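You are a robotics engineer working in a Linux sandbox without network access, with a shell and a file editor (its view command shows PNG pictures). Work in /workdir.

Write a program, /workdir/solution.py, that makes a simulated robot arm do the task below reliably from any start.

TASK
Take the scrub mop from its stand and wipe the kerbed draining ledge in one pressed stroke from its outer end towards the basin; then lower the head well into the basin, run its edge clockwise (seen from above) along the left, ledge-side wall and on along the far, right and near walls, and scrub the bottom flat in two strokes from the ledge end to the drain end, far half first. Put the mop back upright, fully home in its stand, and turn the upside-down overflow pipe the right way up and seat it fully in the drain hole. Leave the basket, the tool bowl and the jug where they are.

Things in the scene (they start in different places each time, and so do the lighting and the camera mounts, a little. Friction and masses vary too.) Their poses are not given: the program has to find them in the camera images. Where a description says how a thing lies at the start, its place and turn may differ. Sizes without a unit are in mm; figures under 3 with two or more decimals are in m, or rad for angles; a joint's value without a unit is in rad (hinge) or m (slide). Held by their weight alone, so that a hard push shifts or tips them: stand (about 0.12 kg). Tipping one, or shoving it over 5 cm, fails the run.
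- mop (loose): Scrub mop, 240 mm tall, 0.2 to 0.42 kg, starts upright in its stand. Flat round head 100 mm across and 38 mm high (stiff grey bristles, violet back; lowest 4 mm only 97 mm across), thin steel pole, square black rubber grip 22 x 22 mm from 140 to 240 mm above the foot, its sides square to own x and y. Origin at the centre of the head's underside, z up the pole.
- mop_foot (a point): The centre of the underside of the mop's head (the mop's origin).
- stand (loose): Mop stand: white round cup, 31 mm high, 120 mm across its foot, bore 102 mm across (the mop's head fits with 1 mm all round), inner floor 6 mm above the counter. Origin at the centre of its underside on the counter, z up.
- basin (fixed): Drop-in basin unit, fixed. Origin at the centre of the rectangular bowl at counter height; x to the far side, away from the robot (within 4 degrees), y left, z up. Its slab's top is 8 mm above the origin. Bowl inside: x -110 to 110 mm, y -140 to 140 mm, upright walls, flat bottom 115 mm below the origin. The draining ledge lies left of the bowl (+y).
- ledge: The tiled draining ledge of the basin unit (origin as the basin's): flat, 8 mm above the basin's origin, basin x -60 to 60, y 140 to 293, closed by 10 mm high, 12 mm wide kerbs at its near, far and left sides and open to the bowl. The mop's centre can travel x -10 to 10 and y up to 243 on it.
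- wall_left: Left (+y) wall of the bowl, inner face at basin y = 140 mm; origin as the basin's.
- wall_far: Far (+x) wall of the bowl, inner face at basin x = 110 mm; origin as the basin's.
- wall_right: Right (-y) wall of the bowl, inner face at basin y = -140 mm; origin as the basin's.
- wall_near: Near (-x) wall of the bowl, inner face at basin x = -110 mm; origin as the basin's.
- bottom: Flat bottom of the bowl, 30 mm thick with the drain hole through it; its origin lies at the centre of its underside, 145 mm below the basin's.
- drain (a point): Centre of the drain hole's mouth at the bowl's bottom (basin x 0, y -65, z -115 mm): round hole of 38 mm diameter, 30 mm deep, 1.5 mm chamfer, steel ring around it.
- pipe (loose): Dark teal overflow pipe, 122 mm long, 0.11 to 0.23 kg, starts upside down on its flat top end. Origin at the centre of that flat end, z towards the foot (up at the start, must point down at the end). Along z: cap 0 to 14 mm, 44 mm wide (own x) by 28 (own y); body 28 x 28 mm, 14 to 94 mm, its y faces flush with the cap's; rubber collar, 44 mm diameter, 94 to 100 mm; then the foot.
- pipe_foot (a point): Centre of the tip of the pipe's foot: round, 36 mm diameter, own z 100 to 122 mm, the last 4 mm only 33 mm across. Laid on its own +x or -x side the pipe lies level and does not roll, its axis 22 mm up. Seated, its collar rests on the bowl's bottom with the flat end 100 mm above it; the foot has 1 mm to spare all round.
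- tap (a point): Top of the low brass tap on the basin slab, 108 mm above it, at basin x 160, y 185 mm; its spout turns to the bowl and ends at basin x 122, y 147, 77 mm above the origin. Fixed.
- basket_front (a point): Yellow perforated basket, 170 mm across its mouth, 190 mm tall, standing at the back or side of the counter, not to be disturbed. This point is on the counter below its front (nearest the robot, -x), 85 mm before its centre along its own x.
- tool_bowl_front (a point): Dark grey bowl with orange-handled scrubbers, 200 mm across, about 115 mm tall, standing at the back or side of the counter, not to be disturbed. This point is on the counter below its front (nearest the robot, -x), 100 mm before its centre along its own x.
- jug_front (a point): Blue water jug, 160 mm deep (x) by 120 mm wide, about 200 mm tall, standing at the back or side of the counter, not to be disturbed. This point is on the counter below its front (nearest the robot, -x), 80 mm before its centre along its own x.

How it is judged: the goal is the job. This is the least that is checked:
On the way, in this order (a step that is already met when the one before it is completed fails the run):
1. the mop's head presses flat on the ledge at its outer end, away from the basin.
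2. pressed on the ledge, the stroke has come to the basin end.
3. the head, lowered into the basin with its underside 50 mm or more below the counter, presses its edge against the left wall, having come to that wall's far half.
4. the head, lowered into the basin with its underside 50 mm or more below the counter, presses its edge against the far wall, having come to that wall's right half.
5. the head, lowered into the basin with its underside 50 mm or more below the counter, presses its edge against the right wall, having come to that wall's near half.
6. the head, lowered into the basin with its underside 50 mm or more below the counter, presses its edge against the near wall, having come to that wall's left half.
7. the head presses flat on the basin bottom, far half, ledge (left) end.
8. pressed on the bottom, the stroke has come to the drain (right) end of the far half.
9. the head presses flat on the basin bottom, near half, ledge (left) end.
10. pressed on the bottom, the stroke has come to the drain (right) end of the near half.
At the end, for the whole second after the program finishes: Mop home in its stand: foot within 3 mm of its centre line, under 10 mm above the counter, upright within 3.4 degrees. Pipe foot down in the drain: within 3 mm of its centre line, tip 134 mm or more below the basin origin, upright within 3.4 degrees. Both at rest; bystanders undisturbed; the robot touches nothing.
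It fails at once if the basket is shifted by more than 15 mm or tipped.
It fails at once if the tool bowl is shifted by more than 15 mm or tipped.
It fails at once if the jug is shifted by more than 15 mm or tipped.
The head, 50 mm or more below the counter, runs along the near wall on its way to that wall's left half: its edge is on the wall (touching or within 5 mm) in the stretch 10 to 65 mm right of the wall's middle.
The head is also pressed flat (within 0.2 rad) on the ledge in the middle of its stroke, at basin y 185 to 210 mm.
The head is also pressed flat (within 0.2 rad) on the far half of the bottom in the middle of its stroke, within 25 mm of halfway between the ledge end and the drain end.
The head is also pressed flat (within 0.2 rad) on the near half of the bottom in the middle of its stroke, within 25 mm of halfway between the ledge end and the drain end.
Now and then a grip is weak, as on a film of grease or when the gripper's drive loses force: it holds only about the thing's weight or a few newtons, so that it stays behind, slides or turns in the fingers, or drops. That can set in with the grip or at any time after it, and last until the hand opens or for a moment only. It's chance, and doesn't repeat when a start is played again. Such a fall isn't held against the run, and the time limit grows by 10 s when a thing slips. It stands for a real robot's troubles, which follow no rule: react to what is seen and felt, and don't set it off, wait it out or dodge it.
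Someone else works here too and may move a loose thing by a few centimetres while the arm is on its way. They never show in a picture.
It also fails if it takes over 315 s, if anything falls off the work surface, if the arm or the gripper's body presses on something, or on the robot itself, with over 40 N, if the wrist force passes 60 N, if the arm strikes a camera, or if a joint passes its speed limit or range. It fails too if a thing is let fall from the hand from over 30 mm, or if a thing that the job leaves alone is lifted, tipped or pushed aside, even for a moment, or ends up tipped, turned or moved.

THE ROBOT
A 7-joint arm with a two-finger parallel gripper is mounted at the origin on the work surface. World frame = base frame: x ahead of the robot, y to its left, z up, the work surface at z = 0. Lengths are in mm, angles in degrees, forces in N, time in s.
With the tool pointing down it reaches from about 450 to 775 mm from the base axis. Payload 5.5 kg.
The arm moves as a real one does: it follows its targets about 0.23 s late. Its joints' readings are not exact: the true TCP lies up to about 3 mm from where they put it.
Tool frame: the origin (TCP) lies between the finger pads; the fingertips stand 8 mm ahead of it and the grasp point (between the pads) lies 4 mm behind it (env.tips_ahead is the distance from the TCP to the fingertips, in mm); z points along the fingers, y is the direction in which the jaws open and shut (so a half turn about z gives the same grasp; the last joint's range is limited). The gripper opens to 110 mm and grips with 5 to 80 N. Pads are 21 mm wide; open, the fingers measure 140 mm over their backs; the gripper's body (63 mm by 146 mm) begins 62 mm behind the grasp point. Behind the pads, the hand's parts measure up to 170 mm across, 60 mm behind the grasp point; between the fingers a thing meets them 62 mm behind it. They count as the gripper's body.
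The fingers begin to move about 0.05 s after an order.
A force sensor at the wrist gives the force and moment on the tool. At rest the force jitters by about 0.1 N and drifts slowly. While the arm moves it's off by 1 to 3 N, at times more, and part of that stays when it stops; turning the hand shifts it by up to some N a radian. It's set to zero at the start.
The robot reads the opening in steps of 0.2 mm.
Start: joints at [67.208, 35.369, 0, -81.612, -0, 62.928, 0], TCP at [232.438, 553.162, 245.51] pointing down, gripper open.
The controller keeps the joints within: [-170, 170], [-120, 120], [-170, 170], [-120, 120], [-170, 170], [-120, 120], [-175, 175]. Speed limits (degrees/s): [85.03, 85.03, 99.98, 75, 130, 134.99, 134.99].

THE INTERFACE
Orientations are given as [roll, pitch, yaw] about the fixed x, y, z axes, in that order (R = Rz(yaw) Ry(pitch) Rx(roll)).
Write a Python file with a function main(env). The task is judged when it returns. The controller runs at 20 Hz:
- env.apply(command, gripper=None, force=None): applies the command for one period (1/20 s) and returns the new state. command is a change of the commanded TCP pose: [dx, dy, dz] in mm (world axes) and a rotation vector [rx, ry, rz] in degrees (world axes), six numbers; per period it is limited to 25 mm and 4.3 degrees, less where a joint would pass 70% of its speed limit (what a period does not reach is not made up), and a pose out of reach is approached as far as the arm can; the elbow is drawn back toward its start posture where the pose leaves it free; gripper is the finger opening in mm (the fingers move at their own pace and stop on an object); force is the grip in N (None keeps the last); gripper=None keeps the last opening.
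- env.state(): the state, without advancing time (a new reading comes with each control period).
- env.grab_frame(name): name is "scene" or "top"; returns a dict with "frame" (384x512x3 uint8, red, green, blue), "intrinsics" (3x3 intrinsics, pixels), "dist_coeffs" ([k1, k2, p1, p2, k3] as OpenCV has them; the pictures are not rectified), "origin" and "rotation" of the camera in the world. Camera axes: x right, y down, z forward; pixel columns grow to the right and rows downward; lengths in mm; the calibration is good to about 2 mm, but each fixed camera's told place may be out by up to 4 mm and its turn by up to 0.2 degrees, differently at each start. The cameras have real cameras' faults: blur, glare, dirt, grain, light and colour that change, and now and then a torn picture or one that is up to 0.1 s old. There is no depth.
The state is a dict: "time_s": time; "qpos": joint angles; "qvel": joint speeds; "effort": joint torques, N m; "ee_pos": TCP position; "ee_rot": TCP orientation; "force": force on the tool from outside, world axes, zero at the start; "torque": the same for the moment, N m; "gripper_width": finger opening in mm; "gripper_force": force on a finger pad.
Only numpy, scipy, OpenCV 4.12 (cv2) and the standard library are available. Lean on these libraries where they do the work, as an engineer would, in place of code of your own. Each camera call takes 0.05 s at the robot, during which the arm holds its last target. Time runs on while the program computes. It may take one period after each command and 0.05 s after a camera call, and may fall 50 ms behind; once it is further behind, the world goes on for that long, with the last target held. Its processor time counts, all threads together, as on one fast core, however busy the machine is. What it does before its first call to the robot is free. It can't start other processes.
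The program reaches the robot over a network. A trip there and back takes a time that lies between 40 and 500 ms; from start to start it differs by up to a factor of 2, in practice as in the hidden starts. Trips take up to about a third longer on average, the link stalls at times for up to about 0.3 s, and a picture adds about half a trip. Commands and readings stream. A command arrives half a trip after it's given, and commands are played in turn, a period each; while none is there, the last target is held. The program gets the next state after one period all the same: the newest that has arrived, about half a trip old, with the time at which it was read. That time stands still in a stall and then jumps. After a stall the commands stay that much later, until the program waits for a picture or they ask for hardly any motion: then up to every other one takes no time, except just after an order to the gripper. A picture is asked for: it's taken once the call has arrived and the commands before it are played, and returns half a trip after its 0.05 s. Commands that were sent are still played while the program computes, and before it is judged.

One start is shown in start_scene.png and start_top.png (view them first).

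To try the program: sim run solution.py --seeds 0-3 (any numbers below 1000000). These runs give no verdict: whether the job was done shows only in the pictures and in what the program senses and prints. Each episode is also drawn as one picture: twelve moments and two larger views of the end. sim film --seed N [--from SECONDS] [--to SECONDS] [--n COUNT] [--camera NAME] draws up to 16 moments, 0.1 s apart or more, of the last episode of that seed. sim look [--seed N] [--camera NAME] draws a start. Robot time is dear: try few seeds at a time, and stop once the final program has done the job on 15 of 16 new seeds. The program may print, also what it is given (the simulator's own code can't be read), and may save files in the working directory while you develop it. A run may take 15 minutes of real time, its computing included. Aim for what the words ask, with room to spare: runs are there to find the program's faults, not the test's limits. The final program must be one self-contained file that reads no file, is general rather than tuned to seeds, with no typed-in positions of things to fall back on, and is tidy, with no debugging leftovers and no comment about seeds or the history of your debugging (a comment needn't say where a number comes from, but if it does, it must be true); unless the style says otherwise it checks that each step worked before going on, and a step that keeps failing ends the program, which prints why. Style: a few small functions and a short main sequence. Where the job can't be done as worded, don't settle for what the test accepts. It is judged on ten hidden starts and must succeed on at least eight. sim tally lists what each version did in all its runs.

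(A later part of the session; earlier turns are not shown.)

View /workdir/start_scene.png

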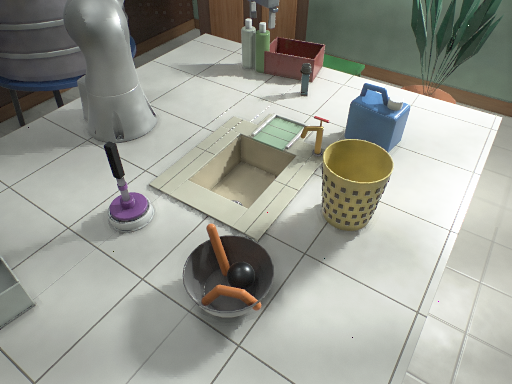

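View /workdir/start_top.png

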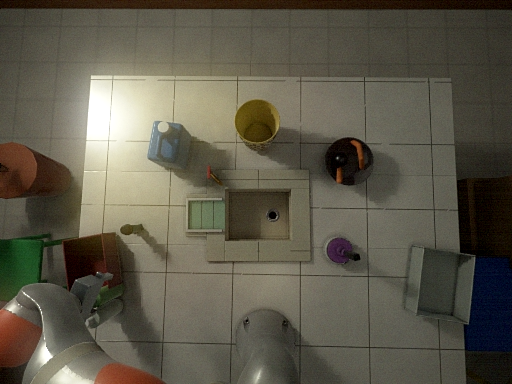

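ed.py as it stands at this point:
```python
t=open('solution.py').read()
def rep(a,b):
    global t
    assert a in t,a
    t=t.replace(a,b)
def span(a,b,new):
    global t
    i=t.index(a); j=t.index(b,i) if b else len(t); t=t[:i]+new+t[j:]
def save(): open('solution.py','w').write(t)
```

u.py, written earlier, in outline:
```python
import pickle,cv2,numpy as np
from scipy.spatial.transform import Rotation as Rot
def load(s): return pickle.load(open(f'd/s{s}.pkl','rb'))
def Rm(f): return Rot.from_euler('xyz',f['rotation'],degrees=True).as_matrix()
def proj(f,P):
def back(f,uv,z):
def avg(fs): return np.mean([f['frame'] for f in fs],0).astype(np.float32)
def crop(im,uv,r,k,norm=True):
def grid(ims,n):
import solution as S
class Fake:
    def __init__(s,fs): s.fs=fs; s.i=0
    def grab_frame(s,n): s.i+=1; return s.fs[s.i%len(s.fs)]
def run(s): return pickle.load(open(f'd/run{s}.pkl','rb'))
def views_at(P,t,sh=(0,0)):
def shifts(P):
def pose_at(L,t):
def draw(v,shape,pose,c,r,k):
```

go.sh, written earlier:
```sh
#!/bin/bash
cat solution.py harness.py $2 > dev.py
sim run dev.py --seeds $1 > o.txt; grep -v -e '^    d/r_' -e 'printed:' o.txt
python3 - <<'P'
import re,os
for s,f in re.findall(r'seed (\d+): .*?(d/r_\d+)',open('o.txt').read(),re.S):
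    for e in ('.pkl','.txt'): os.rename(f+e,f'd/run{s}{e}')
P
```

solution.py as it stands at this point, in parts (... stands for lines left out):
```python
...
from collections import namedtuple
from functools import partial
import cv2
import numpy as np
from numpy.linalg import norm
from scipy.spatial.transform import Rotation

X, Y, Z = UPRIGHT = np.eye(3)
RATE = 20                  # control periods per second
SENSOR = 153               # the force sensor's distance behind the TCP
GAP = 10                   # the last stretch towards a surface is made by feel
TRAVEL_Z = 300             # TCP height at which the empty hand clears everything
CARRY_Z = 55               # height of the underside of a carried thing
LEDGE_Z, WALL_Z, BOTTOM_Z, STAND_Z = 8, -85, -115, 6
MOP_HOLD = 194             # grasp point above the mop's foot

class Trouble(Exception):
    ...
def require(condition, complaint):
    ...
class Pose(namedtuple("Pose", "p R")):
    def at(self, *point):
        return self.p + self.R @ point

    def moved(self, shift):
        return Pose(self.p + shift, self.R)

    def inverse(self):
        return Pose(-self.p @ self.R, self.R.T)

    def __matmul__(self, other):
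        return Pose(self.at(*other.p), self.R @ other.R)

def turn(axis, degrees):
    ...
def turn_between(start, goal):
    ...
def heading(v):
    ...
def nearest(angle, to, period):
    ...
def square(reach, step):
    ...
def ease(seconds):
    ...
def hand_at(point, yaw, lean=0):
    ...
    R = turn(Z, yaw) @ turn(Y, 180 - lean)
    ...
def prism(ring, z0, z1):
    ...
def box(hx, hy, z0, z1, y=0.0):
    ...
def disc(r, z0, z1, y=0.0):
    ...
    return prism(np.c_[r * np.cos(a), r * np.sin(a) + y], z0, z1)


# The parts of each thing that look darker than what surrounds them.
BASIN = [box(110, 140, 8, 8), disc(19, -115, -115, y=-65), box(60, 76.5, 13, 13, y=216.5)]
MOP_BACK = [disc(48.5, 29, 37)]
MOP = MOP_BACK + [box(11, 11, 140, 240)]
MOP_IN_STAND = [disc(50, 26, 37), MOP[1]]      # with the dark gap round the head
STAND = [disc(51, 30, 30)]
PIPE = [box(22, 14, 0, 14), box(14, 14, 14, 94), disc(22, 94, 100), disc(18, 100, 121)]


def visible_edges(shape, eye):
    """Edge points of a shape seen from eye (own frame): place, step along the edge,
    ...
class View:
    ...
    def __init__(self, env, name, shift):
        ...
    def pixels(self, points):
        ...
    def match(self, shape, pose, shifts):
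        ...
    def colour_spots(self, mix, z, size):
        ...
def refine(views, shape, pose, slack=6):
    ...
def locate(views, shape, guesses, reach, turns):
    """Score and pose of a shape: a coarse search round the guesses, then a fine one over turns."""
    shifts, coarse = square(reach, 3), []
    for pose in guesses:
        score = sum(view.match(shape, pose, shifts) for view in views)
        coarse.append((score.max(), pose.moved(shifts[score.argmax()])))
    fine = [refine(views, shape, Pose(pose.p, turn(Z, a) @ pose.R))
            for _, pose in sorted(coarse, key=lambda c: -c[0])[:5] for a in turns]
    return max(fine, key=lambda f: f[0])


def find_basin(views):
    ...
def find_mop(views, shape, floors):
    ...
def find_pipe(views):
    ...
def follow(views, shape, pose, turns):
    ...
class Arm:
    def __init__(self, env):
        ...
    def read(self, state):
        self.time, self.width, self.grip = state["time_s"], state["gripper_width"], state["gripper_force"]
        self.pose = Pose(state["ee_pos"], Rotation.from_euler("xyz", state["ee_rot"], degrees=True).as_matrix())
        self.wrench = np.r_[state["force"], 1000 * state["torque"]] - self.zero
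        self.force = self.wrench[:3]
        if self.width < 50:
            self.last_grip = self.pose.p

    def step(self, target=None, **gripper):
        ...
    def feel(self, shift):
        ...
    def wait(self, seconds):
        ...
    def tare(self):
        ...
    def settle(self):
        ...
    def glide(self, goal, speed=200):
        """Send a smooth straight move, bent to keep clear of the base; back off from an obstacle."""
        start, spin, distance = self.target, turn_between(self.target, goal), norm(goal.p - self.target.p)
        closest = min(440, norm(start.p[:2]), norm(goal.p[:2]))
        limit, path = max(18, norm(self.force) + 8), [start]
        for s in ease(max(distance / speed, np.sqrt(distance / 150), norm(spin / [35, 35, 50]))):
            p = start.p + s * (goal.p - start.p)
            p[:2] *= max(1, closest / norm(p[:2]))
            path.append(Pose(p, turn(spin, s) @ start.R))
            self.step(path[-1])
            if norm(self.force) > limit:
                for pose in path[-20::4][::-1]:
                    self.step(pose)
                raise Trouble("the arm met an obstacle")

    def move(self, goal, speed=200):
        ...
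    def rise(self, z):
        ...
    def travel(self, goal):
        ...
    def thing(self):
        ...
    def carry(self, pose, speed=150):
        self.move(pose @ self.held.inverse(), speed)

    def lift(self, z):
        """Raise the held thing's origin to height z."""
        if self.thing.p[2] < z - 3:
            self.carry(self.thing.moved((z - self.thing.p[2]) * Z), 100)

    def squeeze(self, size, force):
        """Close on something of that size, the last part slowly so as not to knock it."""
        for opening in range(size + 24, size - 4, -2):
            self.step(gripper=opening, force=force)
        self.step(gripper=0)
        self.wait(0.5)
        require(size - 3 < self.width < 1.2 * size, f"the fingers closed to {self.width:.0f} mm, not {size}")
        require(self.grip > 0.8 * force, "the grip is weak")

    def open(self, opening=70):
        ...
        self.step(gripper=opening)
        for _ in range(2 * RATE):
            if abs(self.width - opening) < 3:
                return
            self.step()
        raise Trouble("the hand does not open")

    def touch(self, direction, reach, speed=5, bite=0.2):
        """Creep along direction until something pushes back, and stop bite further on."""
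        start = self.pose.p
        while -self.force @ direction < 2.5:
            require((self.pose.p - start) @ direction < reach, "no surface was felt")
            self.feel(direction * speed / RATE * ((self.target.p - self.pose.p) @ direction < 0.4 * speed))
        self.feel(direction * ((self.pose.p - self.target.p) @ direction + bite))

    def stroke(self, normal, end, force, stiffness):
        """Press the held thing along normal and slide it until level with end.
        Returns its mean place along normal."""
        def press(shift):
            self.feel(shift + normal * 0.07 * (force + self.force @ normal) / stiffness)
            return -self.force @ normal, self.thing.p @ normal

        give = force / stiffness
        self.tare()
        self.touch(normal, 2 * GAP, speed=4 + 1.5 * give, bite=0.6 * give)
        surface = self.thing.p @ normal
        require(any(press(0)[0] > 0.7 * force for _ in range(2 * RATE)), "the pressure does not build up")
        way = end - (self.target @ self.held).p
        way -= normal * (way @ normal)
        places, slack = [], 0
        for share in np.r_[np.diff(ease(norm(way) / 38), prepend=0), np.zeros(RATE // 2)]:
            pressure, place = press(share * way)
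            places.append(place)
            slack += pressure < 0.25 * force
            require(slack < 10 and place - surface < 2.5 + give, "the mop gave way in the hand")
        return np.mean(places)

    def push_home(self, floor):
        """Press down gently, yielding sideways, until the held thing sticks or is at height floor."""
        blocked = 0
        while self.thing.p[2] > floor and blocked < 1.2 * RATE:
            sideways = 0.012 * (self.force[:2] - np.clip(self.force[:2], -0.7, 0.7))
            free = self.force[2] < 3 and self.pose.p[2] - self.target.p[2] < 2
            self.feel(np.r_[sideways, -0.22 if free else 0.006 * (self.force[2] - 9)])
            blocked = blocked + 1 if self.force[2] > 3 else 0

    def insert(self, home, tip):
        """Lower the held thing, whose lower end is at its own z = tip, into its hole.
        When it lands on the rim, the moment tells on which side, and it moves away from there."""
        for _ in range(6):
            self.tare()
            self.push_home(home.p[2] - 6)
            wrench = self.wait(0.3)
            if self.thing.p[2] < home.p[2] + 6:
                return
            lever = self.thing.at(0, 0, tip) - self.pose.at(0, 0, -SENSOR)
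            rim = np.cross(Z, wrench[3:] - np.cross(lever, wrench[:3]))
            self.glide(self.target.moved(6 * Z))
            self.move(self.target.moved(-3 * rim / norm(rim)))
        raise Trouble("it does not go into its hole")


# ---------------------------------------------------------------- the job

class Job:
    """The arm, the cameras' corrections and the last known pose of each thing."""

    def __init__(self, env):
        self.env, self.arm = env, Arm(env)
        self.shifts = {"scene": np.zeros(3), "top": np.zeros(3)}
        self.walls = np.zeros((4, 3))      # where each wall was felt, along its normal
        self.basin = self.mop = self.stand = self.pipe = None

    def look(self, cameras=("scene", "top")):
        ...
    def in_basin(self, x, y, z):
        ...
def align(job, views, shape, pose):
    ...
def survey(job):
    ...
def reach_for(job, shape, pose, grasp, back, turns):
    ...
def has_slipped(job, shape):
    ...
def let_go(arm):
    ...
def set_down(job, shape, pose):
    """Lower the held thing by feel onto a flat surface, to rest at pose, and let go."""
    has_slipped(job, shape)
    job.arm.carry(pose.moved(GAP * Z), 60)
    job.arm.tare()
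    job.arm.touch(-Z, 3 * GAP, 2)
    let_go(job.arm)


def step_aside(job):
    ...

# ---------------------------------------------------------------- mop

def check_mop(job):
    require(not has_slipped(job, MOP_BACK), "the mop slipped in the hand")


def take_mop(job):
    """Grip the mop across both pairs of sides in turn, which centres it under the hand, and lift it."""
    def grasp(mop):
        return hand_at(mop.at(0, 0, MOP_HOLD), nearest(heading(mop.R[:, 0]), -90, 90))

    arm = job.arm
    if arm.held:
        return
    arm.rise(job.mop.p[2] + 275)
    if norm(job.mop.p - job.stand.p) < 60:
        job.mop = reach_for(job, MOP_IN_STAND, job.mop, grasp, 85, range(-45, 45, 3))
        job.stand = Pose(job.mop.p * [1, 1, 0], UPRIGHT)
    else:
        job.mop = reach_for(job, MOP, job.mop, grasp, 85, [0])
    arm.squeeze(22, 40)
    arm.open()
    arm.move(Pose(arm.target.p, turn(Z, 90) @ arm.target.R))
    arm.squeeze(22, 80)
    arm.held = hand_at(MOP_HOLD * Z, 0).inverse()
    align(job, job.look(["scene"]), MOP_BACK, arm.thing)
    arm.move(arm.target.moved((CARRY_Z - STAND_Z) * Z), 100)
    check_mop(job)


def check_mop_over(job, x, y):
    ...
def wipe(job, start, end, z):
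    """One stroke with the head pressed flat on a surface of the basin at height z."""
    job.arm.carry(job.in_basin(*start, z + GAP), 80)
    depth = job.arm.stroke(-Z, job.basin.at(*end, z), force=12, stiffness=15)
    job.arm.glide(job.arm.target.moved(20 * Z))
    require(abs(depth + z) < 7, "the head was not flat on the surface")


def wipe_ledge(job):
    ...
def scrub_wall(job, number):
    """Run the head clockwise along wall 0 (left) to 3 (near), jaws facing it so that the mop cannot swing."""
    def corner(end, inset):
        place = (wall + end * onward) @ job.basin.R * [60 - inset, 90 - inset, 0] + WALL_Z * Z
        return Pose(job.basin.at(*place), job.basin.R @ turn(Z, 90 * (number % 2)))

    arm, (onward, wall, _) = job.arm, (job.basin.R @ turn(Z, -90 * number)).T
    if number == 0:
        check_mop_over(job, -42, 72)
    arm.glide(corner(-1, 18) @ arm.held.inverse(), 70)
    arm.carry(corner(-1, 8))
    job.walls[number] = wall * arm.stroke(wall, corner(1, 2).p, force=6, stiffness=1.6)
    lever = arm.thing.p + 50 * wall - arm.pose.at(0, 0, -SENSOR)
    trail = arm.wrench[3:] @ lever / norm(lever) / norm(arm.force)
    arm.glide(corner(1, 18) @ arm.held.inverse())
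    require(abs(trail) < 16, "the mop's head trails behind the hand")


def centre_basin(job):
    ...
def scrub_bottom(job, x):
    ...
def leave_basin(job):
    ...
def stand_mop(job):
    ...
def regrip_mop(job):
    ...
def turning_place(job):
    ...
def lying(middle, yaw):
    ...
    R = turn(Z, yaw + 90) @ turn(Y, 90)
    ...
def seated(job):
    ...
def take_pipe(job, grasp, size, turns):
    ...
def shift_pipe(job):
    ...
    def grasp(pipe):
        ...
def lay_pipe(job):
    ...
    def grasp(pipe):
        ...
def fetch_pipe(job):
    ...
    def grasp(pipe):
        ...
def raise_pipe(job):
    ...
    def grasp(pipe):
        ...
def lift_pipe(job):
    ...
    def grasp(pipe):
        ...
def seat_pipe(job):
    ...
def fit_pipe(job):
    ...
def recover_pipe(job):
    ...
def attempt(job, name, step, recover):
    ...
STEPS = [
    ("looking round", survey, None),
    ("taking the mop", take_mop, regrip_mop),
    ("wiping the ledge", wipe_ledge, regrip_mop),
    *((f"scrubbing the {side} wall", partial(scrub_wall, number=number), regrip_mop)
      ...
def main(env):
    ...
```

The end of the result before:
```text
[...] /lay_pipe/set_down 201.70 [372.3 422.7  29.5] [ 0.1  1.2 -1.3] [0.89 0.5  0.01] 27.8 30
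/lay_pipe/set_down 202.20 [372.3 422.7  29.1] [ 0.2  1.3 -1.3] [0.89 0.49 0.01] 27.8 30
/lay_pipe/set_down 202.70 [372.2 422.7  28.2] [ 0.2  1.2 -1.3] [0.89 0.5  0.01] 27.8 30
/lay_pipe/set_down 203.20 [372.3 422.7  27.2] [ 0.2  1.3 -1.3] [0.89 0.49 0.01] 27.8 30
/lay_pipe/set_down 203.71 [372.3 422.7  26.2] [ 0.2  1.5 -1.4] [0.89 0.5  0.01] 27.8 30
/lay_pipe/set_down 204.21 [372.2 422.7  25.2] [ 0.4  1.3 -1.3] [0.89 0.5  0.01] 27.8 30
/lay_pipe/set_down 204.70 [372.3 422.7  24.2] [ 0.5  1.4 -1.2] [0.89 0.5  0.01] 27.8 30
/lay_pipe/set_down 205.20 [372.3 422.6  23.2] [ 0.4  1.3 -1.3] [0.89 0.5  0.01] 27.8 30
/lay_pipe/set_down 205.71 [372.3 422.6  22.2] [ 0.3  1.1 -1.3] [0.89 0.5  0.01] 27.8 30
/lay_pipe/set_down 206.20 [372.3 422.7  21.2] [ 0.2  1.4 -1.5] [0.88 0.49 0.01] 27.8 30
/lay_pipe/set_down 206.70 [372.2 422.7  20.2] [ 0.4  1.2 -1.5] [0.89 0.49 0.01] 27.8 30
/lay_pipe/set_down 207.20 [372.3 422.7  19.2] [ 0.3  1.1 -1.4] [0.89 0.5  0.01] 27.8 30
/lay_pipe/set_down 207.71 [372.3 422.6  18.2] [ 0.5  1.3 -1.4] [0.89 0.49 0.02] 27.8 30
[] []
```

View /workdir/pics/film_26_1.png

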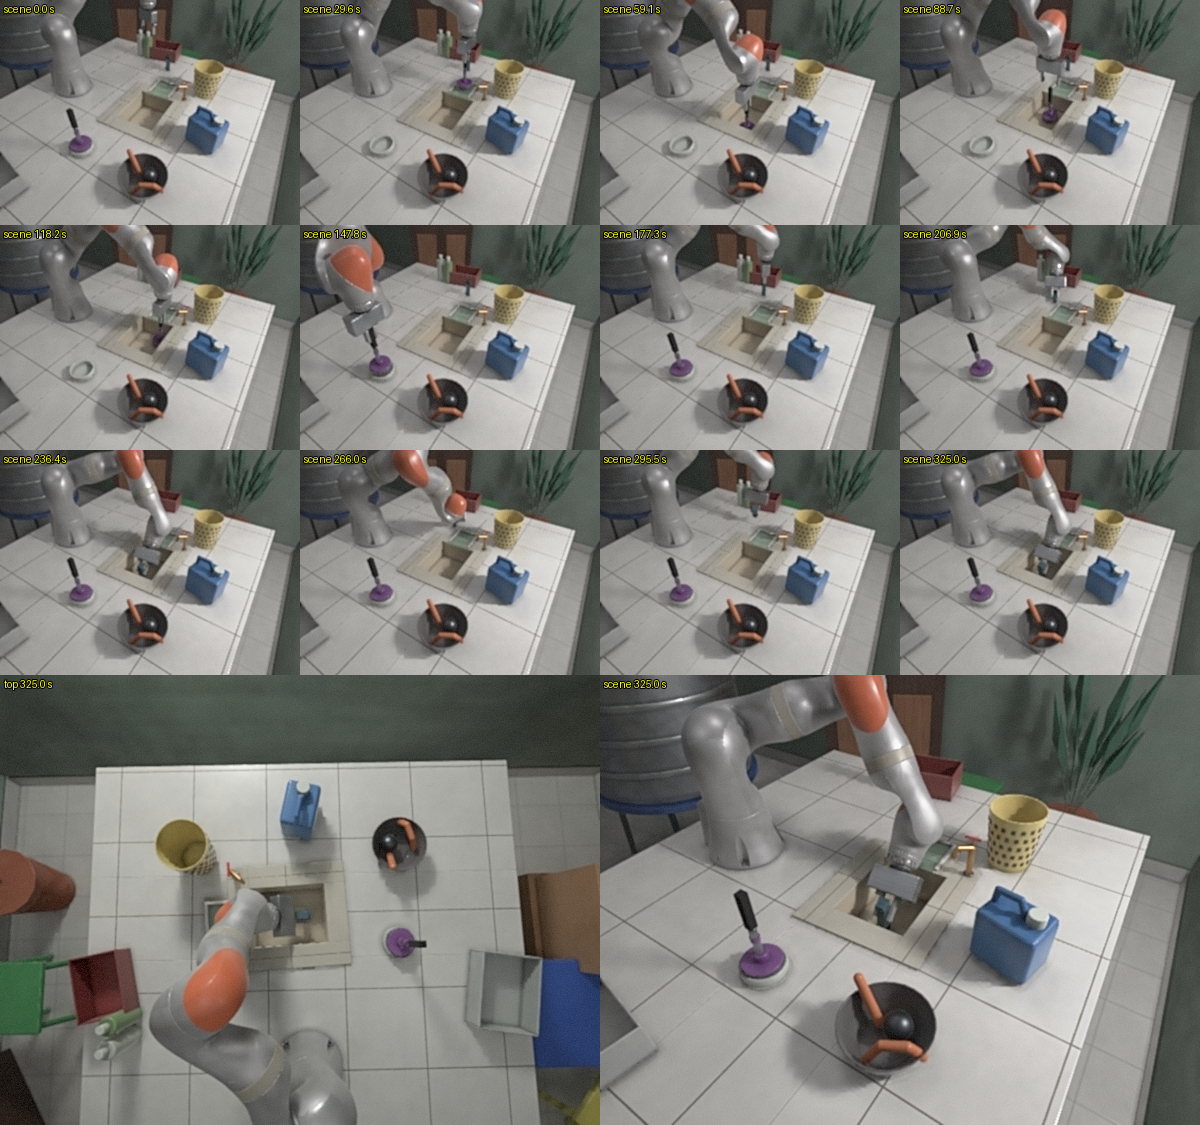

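```bash
cd /workdir; python3 - <<'E'
from ed import *
rep("SENSOR = 153 ","SENSOR = 188 ")
rep("GAP = 10 ","GAP = 7  ")
rep("disc(50, 26, 37), MOP","disc(50, 23, 35), MOP")
rep("speed=5, bite=0.2","speed=3, bite=0")
rep("< 0.4 * speed))","< 0.33 * speed))")
rep("self.touch(normal, 2 * GAP, speed=4 + 1.5 * give, bite=0.6 * give)","self.touch(normal, 20, speed=2 + 2 * give, bite=0.5 * give)")
rep("stiffness=15","stiffness=22")
rep("touch(-Z, 3 * GAP, 2)","touch(-Z, 25)")
rep("while -self.force @ direction < 2.5","while -self.force @ direction < 2")
span("    def push_home(","# ---------------------------------------------------------------- the job",'''    def push_home(self, floor):
        """Press down gently, yielding sideways, until the held thing sticks or is at height floor."""
        blocked = 0
        while self.thing.p[2] > floor and blocked < RATE:
            sideways = 0.015 * (self.force[:2] - np.clip(self.force[:2], -0.7, 0.7))
            lead = self.pose.p[2] - self.target.p[2]
            blocked = blocked + 1 if self.force[2] > 2.5 else max(0, blocked - 1)
            if self.force[2] > 2.5:
                up = max(lead - 0.6, 0.003 * (self.force[2] - 10))
            else:
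                up = -0.05 if blocked else -0.16 * (lead < 1)
            self.feel(np.r_[sideways, up])

    def insert(self, home, tip):
        """Lower the held thing, whose lower end is at its own z = tip, into its hole.
        When it lands on the rim, the moment tells on which side, and it moves away from there."""
        dodge = np.zeros(3)
        for _ in range(7):
            self.tare()
            self.push_home(home.p[2] - 7)
            wrench = self.wait(0.4)
            if self.thing.p[2] < home.p[2] + 5:
                return
            lever = self.thing.at(0, 0, tip) - self.pose.at(0, 0, -SENSOR)
            rim = np.cross(Z, wrench[3:] - np.cross(lever, wrench[:3]))
            dodge = -rim / norm(rim) * (3 if rim @ dodge < 0 else 1.8)
            self.glide(self.target.moved(3 * Z))
            self.move(self.target.moved(dodge))
        raise Trouble("it does not go into its hole")


''')
rep("dodge","sidestep")
rep('''    def squeeze(self, size, force):''','''    def squeeze(self, size, force, oversize=5):''')
rep("range(size + 24, size - 4, -2)","range(size + 22, size - 2, -2)")
rep("size - 3 < self.width < 1.2 * size","-3 < self.width - size < oversize")
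rep("""    arm.squeeze(22, 40)
    arm.open()
    arm.move(Pose(arm.target.p, turn(Z, 90) @ arm.target.R))
""","""    square_up(arm)
    arm.move(arm.target.turned(90))
""")
rep('''def take_mop(job):''','''def square_up(arm):
    """Pinch the mop's square grip; if the opening shows that it is askew, try that turn either way."""
    def skew():
        arm.squeeze(22, 40, oversize=11)
        width = arm.width
        arm.open()
        return np.degrees(np.arcsin(min(1, width / np.hypot(22, 22)))) - 45

    start, angle = arm.target, skew()
    for way in (1, -1) if angle > 6 else ():
        arm.move(start.turned(way * angle))
        if skew() < 6:
            return


def take_mop(job):''')
rep('''    def inverse(self):''','''    def turned(self, yaw):
        return Pose(self.p, turn(Z, yaw) @ self.R)

    def inverse(self):''')
rep("Pose(pose.p, turn(Z, a) @ pose.R)","pose.turned(a)")
rep("arm.thing.p + 50 * wall - arm","arm.thing.at(0, 0, 35) + 50 * wall - arm")
rep("abs(trail) < 16","abs(trail) < 20")
rep("abs(depth + z) < 7","abs(depth + z) < 6")
save()
E
./go.sh 2-5; tail -n 32 d/run2.txt; grep -h -e push_home -e stroke -e centre_b -e seat_pipe -e "MOP_BACK" d/run[345].txt; head -qn1 d/run[2345].txt
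```

```text
seed 2: ran (45.03 s, 3.49 s of it while the program computed)
  peaks (forces smoothed over 0.04 s; joint_speed as a share of its limit): {'wrist_N': 2.5, 'joint_speed': 0.7}
    13 s, taking the mop: the arm cannot reach its goal
    24 s, taking the mop: the arm cannot reach its goal
    34 s, taking the mop: the arm cannot reach its goal
    44 s, taking the mop: the arm cannot reach its goal
    Stopped: taking the mop keeps failing.
seed 3: ran (45.98 s, 3.45 s of it while the program computed)
  peaks (forces smoothed over 0.04 s; joint_speed as a share of its limit): {'wrist_N': 2.41, 'joint_speed': 0.7}
    14 s, taking the mop: the arm cannot reach its goal
    25 s, taking the mop: the arm cannot reach its goal
    35 s, taking the mop: the arm cannot reach its goal
    45 s, taking the mop: the arm cannot reach its goal
    Stopped: taking the mop keeps failing.
seed 4: ran (203.6 s, 7.33 s of it while the program computed)
  peaks (forces smoothed over 0.04 s; joint_speed as a share of its limit): {'wrist_N': 16.46, 'joint_speed': 0.68}
    Done.
seed 5: ran (45.01 s, 3.52 s of it while the program computed)
  peaks (forces smoothed over 0.04 s; joint_speed as a share of its limit): {'wrist_N': 2.33, 'joint_speed': 0.7}
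    13 s, taking the mop: the arm cannot reach its goal
    24 s, taking the mop: the arm cannot reach its goal
    34 s, taking the mop: the arm cannot reach its goal
    44 s, taking the mop: the arm cannot reach its goal
    Stopped: taking the mop keeps failing.
seed 2 drawn, picture: /workdir/pics/film_30_2.png
seed 3 drawn, picture: /workdir/pics/film_30_3.png
seed 4 drawn, picture: /workdir/pics/film_30_4.png
seed 5 drawn, picture: /workdir/pics/film_30_5.png
4 run
0.0 locate ['BASIN'] 0.53 [0.53, 0.52] [520.9  32.8   0. ] yaw -2.5 axis [0. 0. 1.]
0.0 locate ['BASIN'] 0.53 [0.53] [516.9  33.8   0. ] yaw -2.5 d [-4.  1.  0.]
0.0 locate ['BASIN'] 0.52 [0.52] [523.9  32.8   0. ] yaw -2.5 d [3. 0. 0.]
0.0 locate ['MOP_IN_STAND'] 0.70 [0.64, 0.76] [ 415.9 -307.2    6. ] yaw -42.0 axis [0. 0. 1.]
0.0 locate ['PIPE'] 0.64 [0.62, 0.67] [570.8 427.2   0. ] yaw -231.3 axis [0. 0. 1.]
!! 13 s, taking the mop: the arm cannot reach its goal
!! 24 s, taking the mop: the arm cannot reach its goal
!! 34 s, taking the mop: the arm cannot reach its goal
!! 44 s, taking the mop: the arm cannot reach its goal
!! Stopped: taking the mop keeps failing.
19.0 locate ['MOP_BACK'] 0.55 [0.55] [ 361.4 -434.8    6. ] yaw -18.0 d [-5.  1.  0.]
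34.3 stroke F min 5.0 mean 9.7 max 13.2 peak 13.2 place -7.7 len 90 twist 24
44.6 stroke F min 5.3 mean 6.1 max 6.8 peak 6.8 place 161.0 len 110 twist 3
55.2 stroke F min 5.2 mean 5.9 max 6.6 peak 6.6 place 613.7 len 170 twist -10
63.9 stroke F min 5.1 mean 6.1 max 7.3 peak 7.3 place 23.7 len 110 twist 99
73.3 stroke F min 5.5 mean 6.0 max 6.6 peak 6.6 place -489.8 len 170 twist 17
86.3 stroke F min 5.3 mean 11.2 max 13.0 peak 13.0 place 115.6 len 169 twist 9
98.3 stroke F min 5.6 mean 11.5 max 13.3 peak 13.9 place 115.5 len 169 twist 16
114.3 push_home thing [ 366.4 -436.1   26.5] moved [ -0.   -0.3 -11.4] W [ -1.2  -0.8  11.1  96.9 256.2  26.5] peak 9.8
124.5 push_home thing [ 365.7 -437.6    5.7] moved [  0.1  -0.2 -23.4] W [  0.7  -0.6  10.6 152.8 -37.2  10.4] peak 16.8
186.3 push_home thing [551.3 -22.5  -0.4] moved [ -0.    0.  -14.3] W [   -0.3     0.4    10.6 -1239.5    13.6   -51. ] peak 11.5
195.3 push_home thing [549.5 -23.1 -18.2] moved [  0.   -0.  -20.4] W [    1.     -0.9    10.2 -1432.9  -275.4   135.4] peak 14.4
201.5 seat_pipe seen [0.22, 0.58] qmax [ 60.  76.  29.  89.  28. 100.  60.]
0.0 locate ['BASIN'] 0.53 [0.53, 0.52] [520.9  32.8   0. ] yaw -2.5 axis [0. 0. 1.]
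0.0 locate ['BASIN'] 0.53 [0.55, 0.52] [510.4  27.5   0. ] yaw 0.8 axis [0. 0. 1.]
0.0 locate ['BASIN'] 0.51 [0.53, 0.49] [548.7  43.6   0. ] yaw -2.8 axis [0. 0. 1.]
0.0 locate ['BASIN'] 0.54 [0.54, 0.54] [545.3  56.8   0. ] yaw -1.2 axis [0. 0. 1.]
```

```bash
cd /workdir; python3 - <<'E'
from ed import *
rep("nearest(heading(mop.R[:, 0]), -90, 90)","nearest(heading(mop.R[:, 0]), 50, 90)")
rep("arm.target.turned(90)","arm.target.turned(-90)")
rep("""        self.force = self.wrench[:3]
""","""        self.force, self.last_joint = self.wrench[:3], state["qpos"][-1]
""")
rep("""        closest = min(440""","""        if abs(spin[2]) > 90 and abs(self.last_joint + heading(goal.p) - heading(start.p) - spin[2]) > 180:
            spin *= 1 - 360 / norm(spin)        # the long way round keeps the last joint in range
        closest = min(440""")
rep("trail = arm.wrench[3:] @","trail = -arm.wrench[3:] @")
rep("abs(trail) < 20","trail < 15")
rep("corner(1, 2)","corner(1, 3)")
save()
E
cat > s.sh <<'E'
for s in $*; do echo "== $s"; head -n1 d/run$s.txt; grep -h -e '!!' -e push_home -e stroke -e seat_pipe -e "MOP_BACK" -e "slipped True" -e "'STAND" d/run$s.txt; done
E
./go.sh 2,3,5,6; sh s.sh 2 3 5 6
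```

View /workdir/pics/film_30_4.png

```text
seed 2: ran (205.17 s, 8.08 s of it while the program computed)
  peaks (forces smoothed over 0.04 s; joint_speed as a share of its limit): {'wrist_N': 18.25, 'joint_speed': 0.69}; upsets: ['pipe was moved 19 mm at 127.9 s']
    Done.
seed 3: ran (207.25 s, 7.39 s of it while the program computed)
  peaks (forces smoothed over 0.04 s; joint_speed as a share of its limit): {'wrist_N': 13.98, 'joint_speed': 0.7}; upsets: ['pipe was moved 25 mm at 27.5 s']
    Done.
seed 5: ran (202.52 s, 7.38 s of it while the program computed)
  peaks (forces smoothed over 0.04 s; joint_speed as a share of its limit): {'wrist_N': 20.3, 'joint_speed': 0.68}
    Done.
seed 6: ran (234.86 s, 11.61 s of it while the program computed)
  peaks (forces smoothed over 0.04 s; joint_speed as a share of its limit): {'wrist_N': 17.8, 'joint_speed': 0.69}
    174 s, fitting the pipe: the grip is weak
    Done.
seed 2 drawn, picture: /workdir/pics/film_34_2.png
seed 3 drawn, picture: /workdir/pics/film_34_3.png
seed 5 drawn, picture: /workdir/pics/film_34_5.png
seed 6 drawn, picture: /workdir/pics/film_34_6.png
4 run
== 2
0.0 locate ['BASIN'] 0.53 [0.53, 0.52] [520.9  32.8   0. ] yaw -2.5 axis [0. 0. 1.]
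18.7 locate ['MOP_BACK'] 0.46 [0.46] [ 415.9 -304.2    6. ] yaw -42.0 d [0. 3. 0.]
33.5 stroke F min 5.3 mean 10.1 max 13.3 peak 13.3 place -7.8 len 90 twist 45
43.9 stroke F min 4.4 mean 6.0 max 7.6 peak 7.6 place 147.7 len 109 twist -22
53.8 stroke F min 4.4 mean 6.0 max 6.8 peak 6.8 place 581.0 len 169 twist -4
62.4 stroke F min 5.0 mean 6.1 max 6.9 peak 6.9 place 38.8 len 109 twist -0
72.5 stroke F min 4.8 mean 6.0 max 6.8 peak 6.8 place -455.6 len 169 twist -24
85.6 stroke F min 5.0 mean 11.1 max 12.9 peak 14.9 place 115.5 len 169 twist 14
97.6 stroke F min 3.8 mean 11.2 max 13.7 peak 21.3 place 115.5 len 169 twist 4
104.6 locate ['STAND'] 0.66 [0.66] [ 416.9 -308.2    0. ] yaw 0.0 d [ 1. -1.  0.]
119.3 push_home thing [ 415.6 -307.6    5.9] moved [ -0.3  -0.3 -32. ] W [ -1.1  -1.1  10.1 -63.6 209.4  15.6] peak 15.6
187.6 push_home thing [517.3 -33.1  -0.2] moved [ -0.1   0.  -14.2] W [   -0.1     0.3    10.6 -1288.3   -43.5   -23.2] peak 12.6
196.7 push_home thing [515.6 -34.  -18.1] moved [ -0.   -0.1 -20.5] W [    1.3    -1.4     9.7 -1480.3  -276.7   162.2] peak 16.1
202.9 seat_pipe seen [0.26, 0.5] qmax [63. 74. 30. 96. 30. 96. 58.]
!! Done.
== 3
0.0 locate ['BASIN'] 0.53 [0.55, 0.52] [510.4  27.5   0. ] yaw 0.8 axis [0. 0. 1.]
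18.8 locate ['MOP_BACK'] 0.46 [0.46] [ 436.7 -378.5    6. ] yaw -24.0 d [-1.  2.  0.]
33.8 stroke F min 6.1 mean 10.8 max 13.6 peak 13.6 place -8.0 len 90 twist 11
44.2 stroke F min 5.1 mean 6.1 max 7.1 peak 7.1 place 113.9 len 109 twist -6
54.3 stroke F min 5.3 mean 6.0 max 7.2 peak 7.2 place 574.0 len 169 twist 1
62.7 stroke F min 5.3 mean 6.2 max 6.8 peak 6.8 place 70.9 len 109 twist 4
72.5 stroke F min 5.2 mean 6.0 max 6.7 peak 6.7 place -450.2 len 169 twist -11
85.9 stroke F min 6.6 mean 11.7 max 12.9 peak 12.9 place 115.4 len 169 twist 5
98.0 stroke F min 6.9 mean 11.8 max 13.3 peak 16.1 place 115.3 len 169 twist 0
105.4 locate ['STAND'] 0.56 [0.56] [ 438.7 -380.4    0. ] yaw 0.0 d [1. 0. 0.]
120.4 push_home thing [ 437.7 -380.7    5.9] moved [ -0.1  -0.2 -32. ] W [   0.7   -0.4   10.4  106.5 -182.5   20. ] peak 13.8
189.2 push_home thing [512.6 -36.8  -0.6] moved [ -0.   -0.1 -14.6] W [   -0.2     0.4    10.5 -1345.3  -105.5   -51.8] peak 12.5
198.7 push_home thing [510.8 -36.6 -18.4] moved [  0.   -0.7 -20.5] W [   -0.1    -0.2    10.2 -1386.8   138.5    -1.5] peak 12.9
204.9 seat_pipe seen [0.21, 0.53] qmax [66. 74. 31. 99. 31. 91. 59.]
!! Done.
== 5
0.0 locate ['BASIN'] 0.54 [0.54, 0.54] [545.3  56.8   0. ] yaw -1.2 axis [0. 0. 1.]
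18.4 locate ['MOP_BACK'] 0.50 [0.5] [ 356.7 -257.5    6. ] yaw -36.0 d [-3.  2.  0.]
33.1 stroke F min 6.1 mean 10.5 max 13.6 peak 13.6 place -7.7 len 90 twist 11
43.5 stroke F min 4.5 mean 6.2 max 7.5 peak 7.5 place 162.1 len 109 twist -6
53.6 stroke F min 5.1 mean 6.0 max 6.7 peak 6.7 place 607.7 len 169 twist 2
62.5 stroke F min 5.4 mean 6.2 max 6.8 peak 7.0 place 23.2 len 109 twist -6
72.3 stroke F min 5.5 mean 6.0 max 6.7 peak 6.7 place -483.8 len 169 twist -5
85.7 stroke F min 5.6 mean 11.0 max 13.0 peak 13.1 place 115.5 len 169 twist -7
97.8 stroke F min 5.2 mean 11.3 max 13.3 peak 15.8 place 115.5 len 169 twist 4
105.0 locate ['STAND'] 0.36 [0.36] [ 361.7 -259.5    0. ] yaw 0.0 d [2. 0. 0.]
119.8 push_home thing [ 359.5 -259.8    6. ] moved [ -0.3  -0.2 -31.9] W [ -0.   -1.    8.6  54.6 -56.   10.9] peak 20.2
185.0 push_home thing [545.7  -7.1  -0.6] moved [  0.   -0.1 -14.5] W [   -0.5     0.5    10.6 -1221.7   -11.1   -49.7] peak 10.3
194.1 push_home thing [544.1  -8.  -18.5] moved [  0.1  -0.1 -20.5] W [    0.8    -0.6    10.3 -1414.3  -254.     84. ] peak 13.9
200.2 seat_pipe seen [0.28, 0.45] qmax [ 62.  76.  29.  90.  28. 100.  60.]
!! Done.
== 6
0.0 locate ['BASIN'] 0.47 [0.55, 0.38] [530.7  33.7   0. ] yaw -0.5 axis [0. 0. 1.]
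21.7 locate ['MOP_BACK'] 0.42 [0.42] [ 432.3 -311.3    6. ] yaw 2.3 d [-3.  1.  0.]
36.7 stroke F min 6.0 mean 11.0 max 13.6 peak 13.6 place -7.9 len 90 twist -6
47.4 stroke F min 5.8 mean 6.4 max 7.0 peak 7.0 place 132.2 len 109 twist 21
58.4 stroke F min 5.2 mean 6.0 max 6.8 peak 6.8 place 597.7 len 169 twist 28
67.2 stroke F min 5.1 mean 6.3 max 7.1 peak 7.1 place 56.0 len 109 twist 135
77.5 stroke F min 5.1 mean 6.1 max 6.8 peak 6.8 place -470.8 len 169 twist 12
91.1 stroke F min 7.8 mean 11.7 max 12.8 peak 12.8 place 115.4 len 169 twist 1
103.6 stroke F min 9.6 mean 12.0 max 13.2 peak 15.0 place 115.3 len 169 twist 10
110.9 locate ['STAND'] 0.53 [0.53] [ 436.3 -311.4    0. ] yaw 0.0 d [1. 1. 0.]
125.8 push_home thing [ 435.2 -312.5    6. ] moved [ -0.1  -0.1 -31.9] W [   1.2   -0.4    9.6  -15.  -203.8    5.1] peak 17.8
!! 174 s, fitting the pipe: the grip is weak
212.0 push_home thing [533.9 -31.7   6.7] moved [-0.1 -0.1 -7.2] W [   -0.8     0.7    10.1 -1216.6    -6.4   -94.1] peak 9.7
216.8 push_home thing [531.9 -31.5   2.6] moved [-0.1 -0.2 -6.7] W [  -1.     0.4    8.8 -997.5   91.5 -114.9] peak 7.9
226.2 push_home thing [530.  -32.7 -14.7] moved [  0.7   0.3 -20. ] W [    1.3     0.5     9.3 -1177.4   -78.2   187.5] peak 11.7
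232.4 seat_pipe seen [0.21, 0.57] qmax [63. 74. 30. 94. 30. 94. 60.]
!! Done.
```

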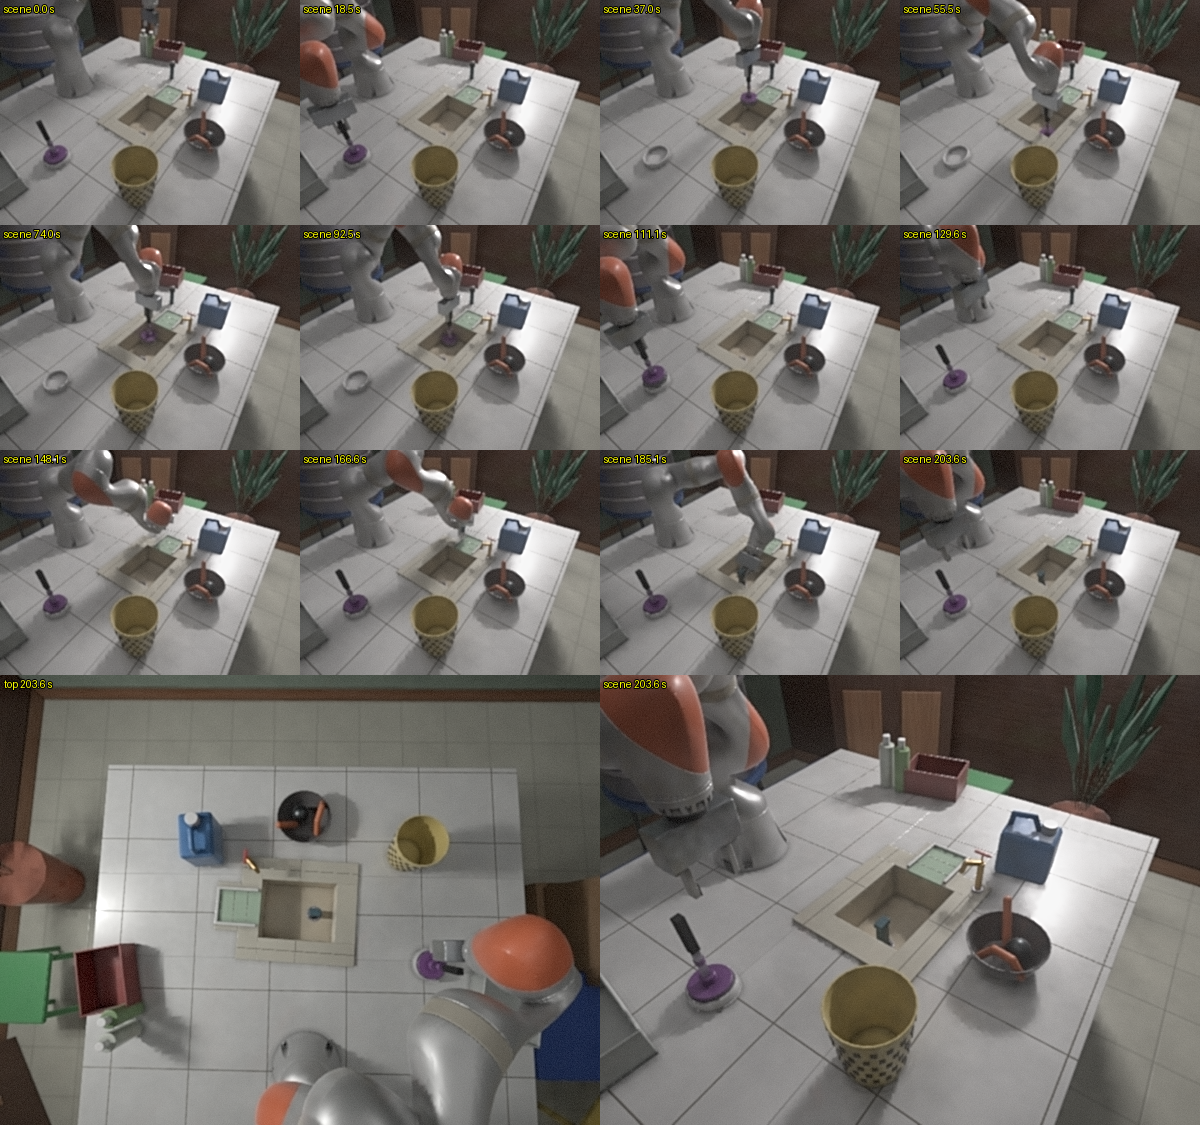

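```bash
cd /workdir; python3 - <<'E'
from u import *
class A: pass
for s in range(2,7):
    L,P=run(s); b,sh=shifts(P); j=A(); j.basin=b; h=S.seated(j)
    for shape in S.PIPE,[S.PIPE[0],S.box(14,14,14,60)]:
        print(s,[[round(float(S.refine([v],shape,h.moved(dz*S.Z),5)[0]),2) for v in views_at(P,t,sh)] for t,dz in ((0,0),(400,0),(400,-15))])
E
./go.sh 7-12; sh s.sh 7 8 9 10 11 12 | grep -v stroke
```

```text
2 [[0.02, 0.4], [0.26, 0.5], [0.18, 0.49]]
2 [[-0.03, 0.41], [0.36, 0.24], [0.31, 0.22]]
3 [[-0.02, 0.41], [0.21, 0.54], [0.16, 0.53]]
3 [[-0.03, 0.41], [0.36, 0.27], [0.23, 0.26]]
4 [[-0.01, 0.33], [0.22, 0.58], [0.19, 0.57]]
4 [[-0.02, 0.31], [0.32, 0.32], [0.33, 0.3]]
5 [[-0.03, 0.41], [0.28, 0.46], [0.15, 0.45]]
5 [[-0.03, 0.34], [0.48, 0.26], [0.24, 0.26]]
6 [[0.02, 0.4], [0.21, 0.57], [0.17, 0.56]]
6 [[0.02, 0.36], [0.28, 0.28], [0.23, 0.27]]
seed 7: ran (209.97 s, 7.16 s of it while the program computed)
  peaks (forces smoothed over 0.04 s; joint_speed as a share of its limit): {'wrist_N': 23.0, 'joint_speed': 0.68}
    Done.
seed 8: ran (211.09 s, 7.6 s of it while the program computed)
  peaks (forces smoothed over 0.04 s; joint_speed as a share of its limit): {'wrist_N': 20.55, 'joint_speed': 0.69}; upsets: ['pipe was moved 16 mm at 135.2 s']
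    Done.
seed 9: ran (231.28 s, 11.77 s of it while the program computed)
  peaks (forces smoothed over 0.04 s; joint_speed as a share of its limit): {'wrist_N': 11.84, 'joint_speed': 0.69}; upsets: ['pipe was moved 22 mm at 131.8 s']
    174 s, fitting the pipe: the grip is weak
    Done.
seed 10: ran (209.62 s, 7.36 s of it while the program computed)
  peaks (forces smoothed over 0.04 s; joint_speed as a share of its limit): {'wrist_N': 19.75, 'joint_speed': 0.69}
    Done.
seed 11: ran (204.91 s, 6.89 s of it while the program computed)
  peaks (forces smoothed over 0.04 s; joint_speed as a share of its limit): {'wrist_N': 16.19, 'joint_speed': 0.69}
    Done.
seed 12: ran (239.89 s, 8.0 s of it while the program computed)
  peaks (forces smoothed over 0.04 s; joint_speed as a share of its limit): {'wrist_N': 28.55, 'joint_speed': 0.69}
    25 s, wiping the ledge: the mop slipped in the hand
    Done.
seed 7 drawn, picture: /workdir/pics/film_40_7.png
seed 8 drawn, picture: /workdir/pics/film_40_8.png
seed 9 drawn, picture: /workdir/pics/film_40_9.png
seed 10 drawn, picture: /workdir/pics/film_40_10.png
seed 11 drawn, picture: /workdir/pics/film_40_11.png
seed 12 drawn, picture: /workdir/pics/film_40_12.png
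6 run
== 7
0.0 locate ['BASIN'] 0.55 [0.54, 0.56] [535.2  61.7   0. ] yaw -1.8 axis [0. 0. 1.]
22.2 locate ['MOP_BACK'] 0.54 [0.54] [ 341.1 -331.6    6. ] yaw -5.3 d [-5.  2.  0.]
110.6 locate ['STAND'] 0.43 [0.43] [ 347.1 -332.6    0. ] yaw 0.0 d [1. 1. 0.]
125.4 push_home thing [ 345.9 -333.6    6. ] moved [ -0.2   0.1 -31.9] W [   1.1   -0.9    7.9 -120.4 -240.6  -16. ] peak 23.1
192.2 push_home thing [536.5  -3.2  -0.5] moved [ -0.1  -0.  -14.4] W [   -0.4     0.5    10.2 -1249.    -54.3   -29.3] peak 10.9
201.4 push_home thing [534.6  -3.2 -18.4] moved [  0.   -0.1 -20.5] W [    1.1    -0.9     9.9 -1439.   -293.2   127.3] peak 14.2
207.6 seat_pipe seen [0.21, 0.5] qmax [ 62.  75.  30.  92.  28. 101.  58.]
!! Done.
== 8
0.0 locate ['BASIN'] 0.53 [0.5, 0.55] [523.8  65.    0. ] yaw 2.0 axis [0. 0. 1.]
18.7 locate ['MOP_BACK'] 0.51 [0.51] [ 449.5 -283.1    6. ] yaw -30.0 d [ 4. -1.  0.]
104.6 locate ['STAND'] 0.49 [0.49] [ 441.5 -278.1    0. ] yaw 0.0 d [-4.  4.  0.]
111.5 push_home thing [ 441.8 -278.6   30.8] moved [ 0.3 -0.4 -7.1] W [  0.7  -1.1  11.5  37.4 -74.7  10.6] peak 11.0
115.1 push_home thing [ 442.6 -280.4   30.7] moved [ 0.4 -0.3 -2.7] W [   1.1   -0.9   10.9  -44.5 -113.3    7.6] peak 10.3
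126.4 push_home thing [ 444.2 -282.2    5.9] moved [ -0.3   0.  -27.4] W [   0.8   -0.4    7.9    8.2 -186.9    8.7] peak 21.1
193.5 push_home thing [526.2   0.6  -0.3] moved [ -0.    0.  -14.2] W [    0.1     0.4    10.6 -1327.8  -152.3   -41.1] peak 13.6
202.6 push_home thing [524.4   1.1 -18.2] moved [  0.   -0.1 -20.5] W [    1.3    -1.2     9.7 -1414.3  -412.3   159.4] peak 15.7
208.8 seat_pipe seen [0.18, 0.48] qmax [67. 75. 30. 95. 30. 95. 59.]
!! Done.
== 9
0.0 locate ['BASIN'] 0.52 [0.53, 0.53] [550.7  33.1   0. ] yaw 2.0 axis [0. 0. 1.]
19.0 locate ['MOP_BACK'] 0.61 [0.61] [ 369.3 -401.4    5.9] yaw -15.0 d [-1.  1.  0.]
107.5 locate ['STAND'] 0.65 [0.65] [ 371.3 -403.5    0. ] yaw 0.0 d [ 1. -1.  0.]
122.5 push_home thing [ 370.6 -403.1    5.5] moved [  0.2  -0.5 -32.3] W [-0.4 -1.3 11.7 -8.1 35.4 12.7] peak 11.8
!! 174 s, fitting the pipe: the grip is weak
213.8 push_home thing [551.8 -33.2  -1. ] moved [ -0.1  -0.2 -15. ] W [   -0.7    -0.3    10.2 -1254.     18.5   -62.3] peak 9.6
222.8 push_home thing [551.  -34.6 -18.6] moved [  0.1  -0.  -20.2] W [    0.1     0.8    10.1 -1294.6    67.6    61.9] peak 11.5
229.0 seat_pipe seen [0.26, 0.55] qmax [64. 76. 29. 92. 30. 91. 63.]
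!! Done.
== 10
0.0 locate ['BASIN'] 0.54 [0.56, 0.52] [554.7  28.3   0. ] yaw -2.2 axis [0. 0. 1.]
21.6 locate ['MOP_BACK'] 0.47 [0.47] [ 403.2 -310.3    6. ] yaw -1.1 d [-1.  3.  0.]
109.1 locate ['STAND'] 0.61 [0.61] [ 406.2 -313.3    0. ] yaw 0.0 d [2. 0. 0.]
124.1 push_home thing [ 404.  -313.5    6. ] moved [ -0.3  -0.2 -31.9] W [   1.    -0.7    8.3   28.7 -214.9    0.7] peak 19.9
191.6 push_home thing [552.7 -38.1  -0.4] moved [  0.   -0.1 -14.4] W [   -0.3     0.3    10.1 -1214.1   -13.6   -47.1] peak 11.7
200.9 push_home thing [550.8 -38.5 -18.3] moved [  0.1  -0.  -20.5] W [    1.     -1.3     9.3 -1341.5  -186.    175.1] peak 17.8
207.1 seat_pipe seen [0.28, 0.49] qmax [60. 76. 29. 89. 29. 97. 61.]
!! Done.
== 11
0.0 locate ['BASIN'] 0.52 [0.56, 0.47] [507.6  40.1   0. ] yaw -3.0 axis [0. 0. 1.]
18.9 locate ['MOP_BACK'] 0.58 [0.58] [ 384.4 -383.8    6. ] yaw -21.0 d [-5.  1.  0.]
105.5 locate ['STAND'] 0.68 [0.68] [ 390.3 -383.9    0. ] yaw 0.0 d [1. 1. 0.]
120.1 push_home thing [ 389.3 -384.8    6. ] moved [ -0.1   0.2 -32. ] W [   0.1   -0.1    9.1 -132.1  -24.7   -8.8] peak 16.8
187.2 push_home thing [510.8 -24.   -0.2] moved [ -0.1   0.  -14.2] W [   -0.1     0.2    10.6 -1391.   -107.9    11.5] peak 13.6
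196.4 push_home thing [508.9 -23.7 -18.1] moved [  0.   -0.1 -20.5] W [    0.9    -1.1    10.1 -1478.9  -245.6   146.3] peak 16.0
202.6 seat_pipe seen [0.29, 0.51] qmax [63. 74. 31. 96. 29. 97. 57.]
!! Done.
== 12
0.0 locate ['BASIN'] 0.43 [0.43, 0.43] [521.2  63.7   0. ] yaw -2.0 axis [0. 0. 1.]
18.4 locate ['MOP_BACK'] 0.56 [0.56] [ 360.5 -244.8    6. ] yaw -30.0 d [-1.  4.  0.]
25.4 has_slipped True ['0.61 [-1.5  0.   0. ]'] [529.2 298.4  48.9]
!! 25 s, wiping the ledge: the mop slipped in the hand
47.2 locate ['MOP_BACK'] 0.54 [0.54] [530.3 256.6   8. ] yaw -2.0 d [ 2. -7.  0.]
131.2 locate ['STAND'] 0.43 [0.43] [ 361.6 -242.9    0. ] yaw 0.0 d [0. 6. 0.]
138.2 push_home thing [ 361.4 -243.2   31.1] moved [-0.2 -0.3 -6.8] W [ -0.9  -0.4  10.5 142.3  90.9  10.7] peak 17.1
141.8 push_home thing [ 360.1 -245.    31.1] moved [ 0.1 -0.5 -2.9] W [ -0.7  -1.2  11.2   6.4 119.7  17.7] peak 14.6
145.5 push_home thing [ 359.5 -248.1   30.9] moved [ 0.5 -0.4 -2.9] W [   1.2   -1.3   10.7 -145.  -100.6   16. ] peak 11.1
157.3 push_home thing [ 360.9 -249.3    6.3] moved [ -0.5   0.4 -27.4] W [   0.4   -0.2    1.8 -151.8  -71.8    2.5] peak 29.2
221.8 push_home thing [518.1  -1.6  -0.1] moved [ -0.2   0.2 -14. ] W [    0.6    -0.4    10.  -1386.1  -217.8    71.3] peak 15.1
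231.3 push_home thing [516.1  -1.4 -18. ] moved [ -0.1   0.  -20.6] W [    1.4    -1.3     9.5 -1421.3  -291.3   162. ] peak 17.0
237.5 seat_pipe seen [0.17, 0.38] qmax [ 63.  74.  31.  95.  28. 100.  57.]
!! Done.
```

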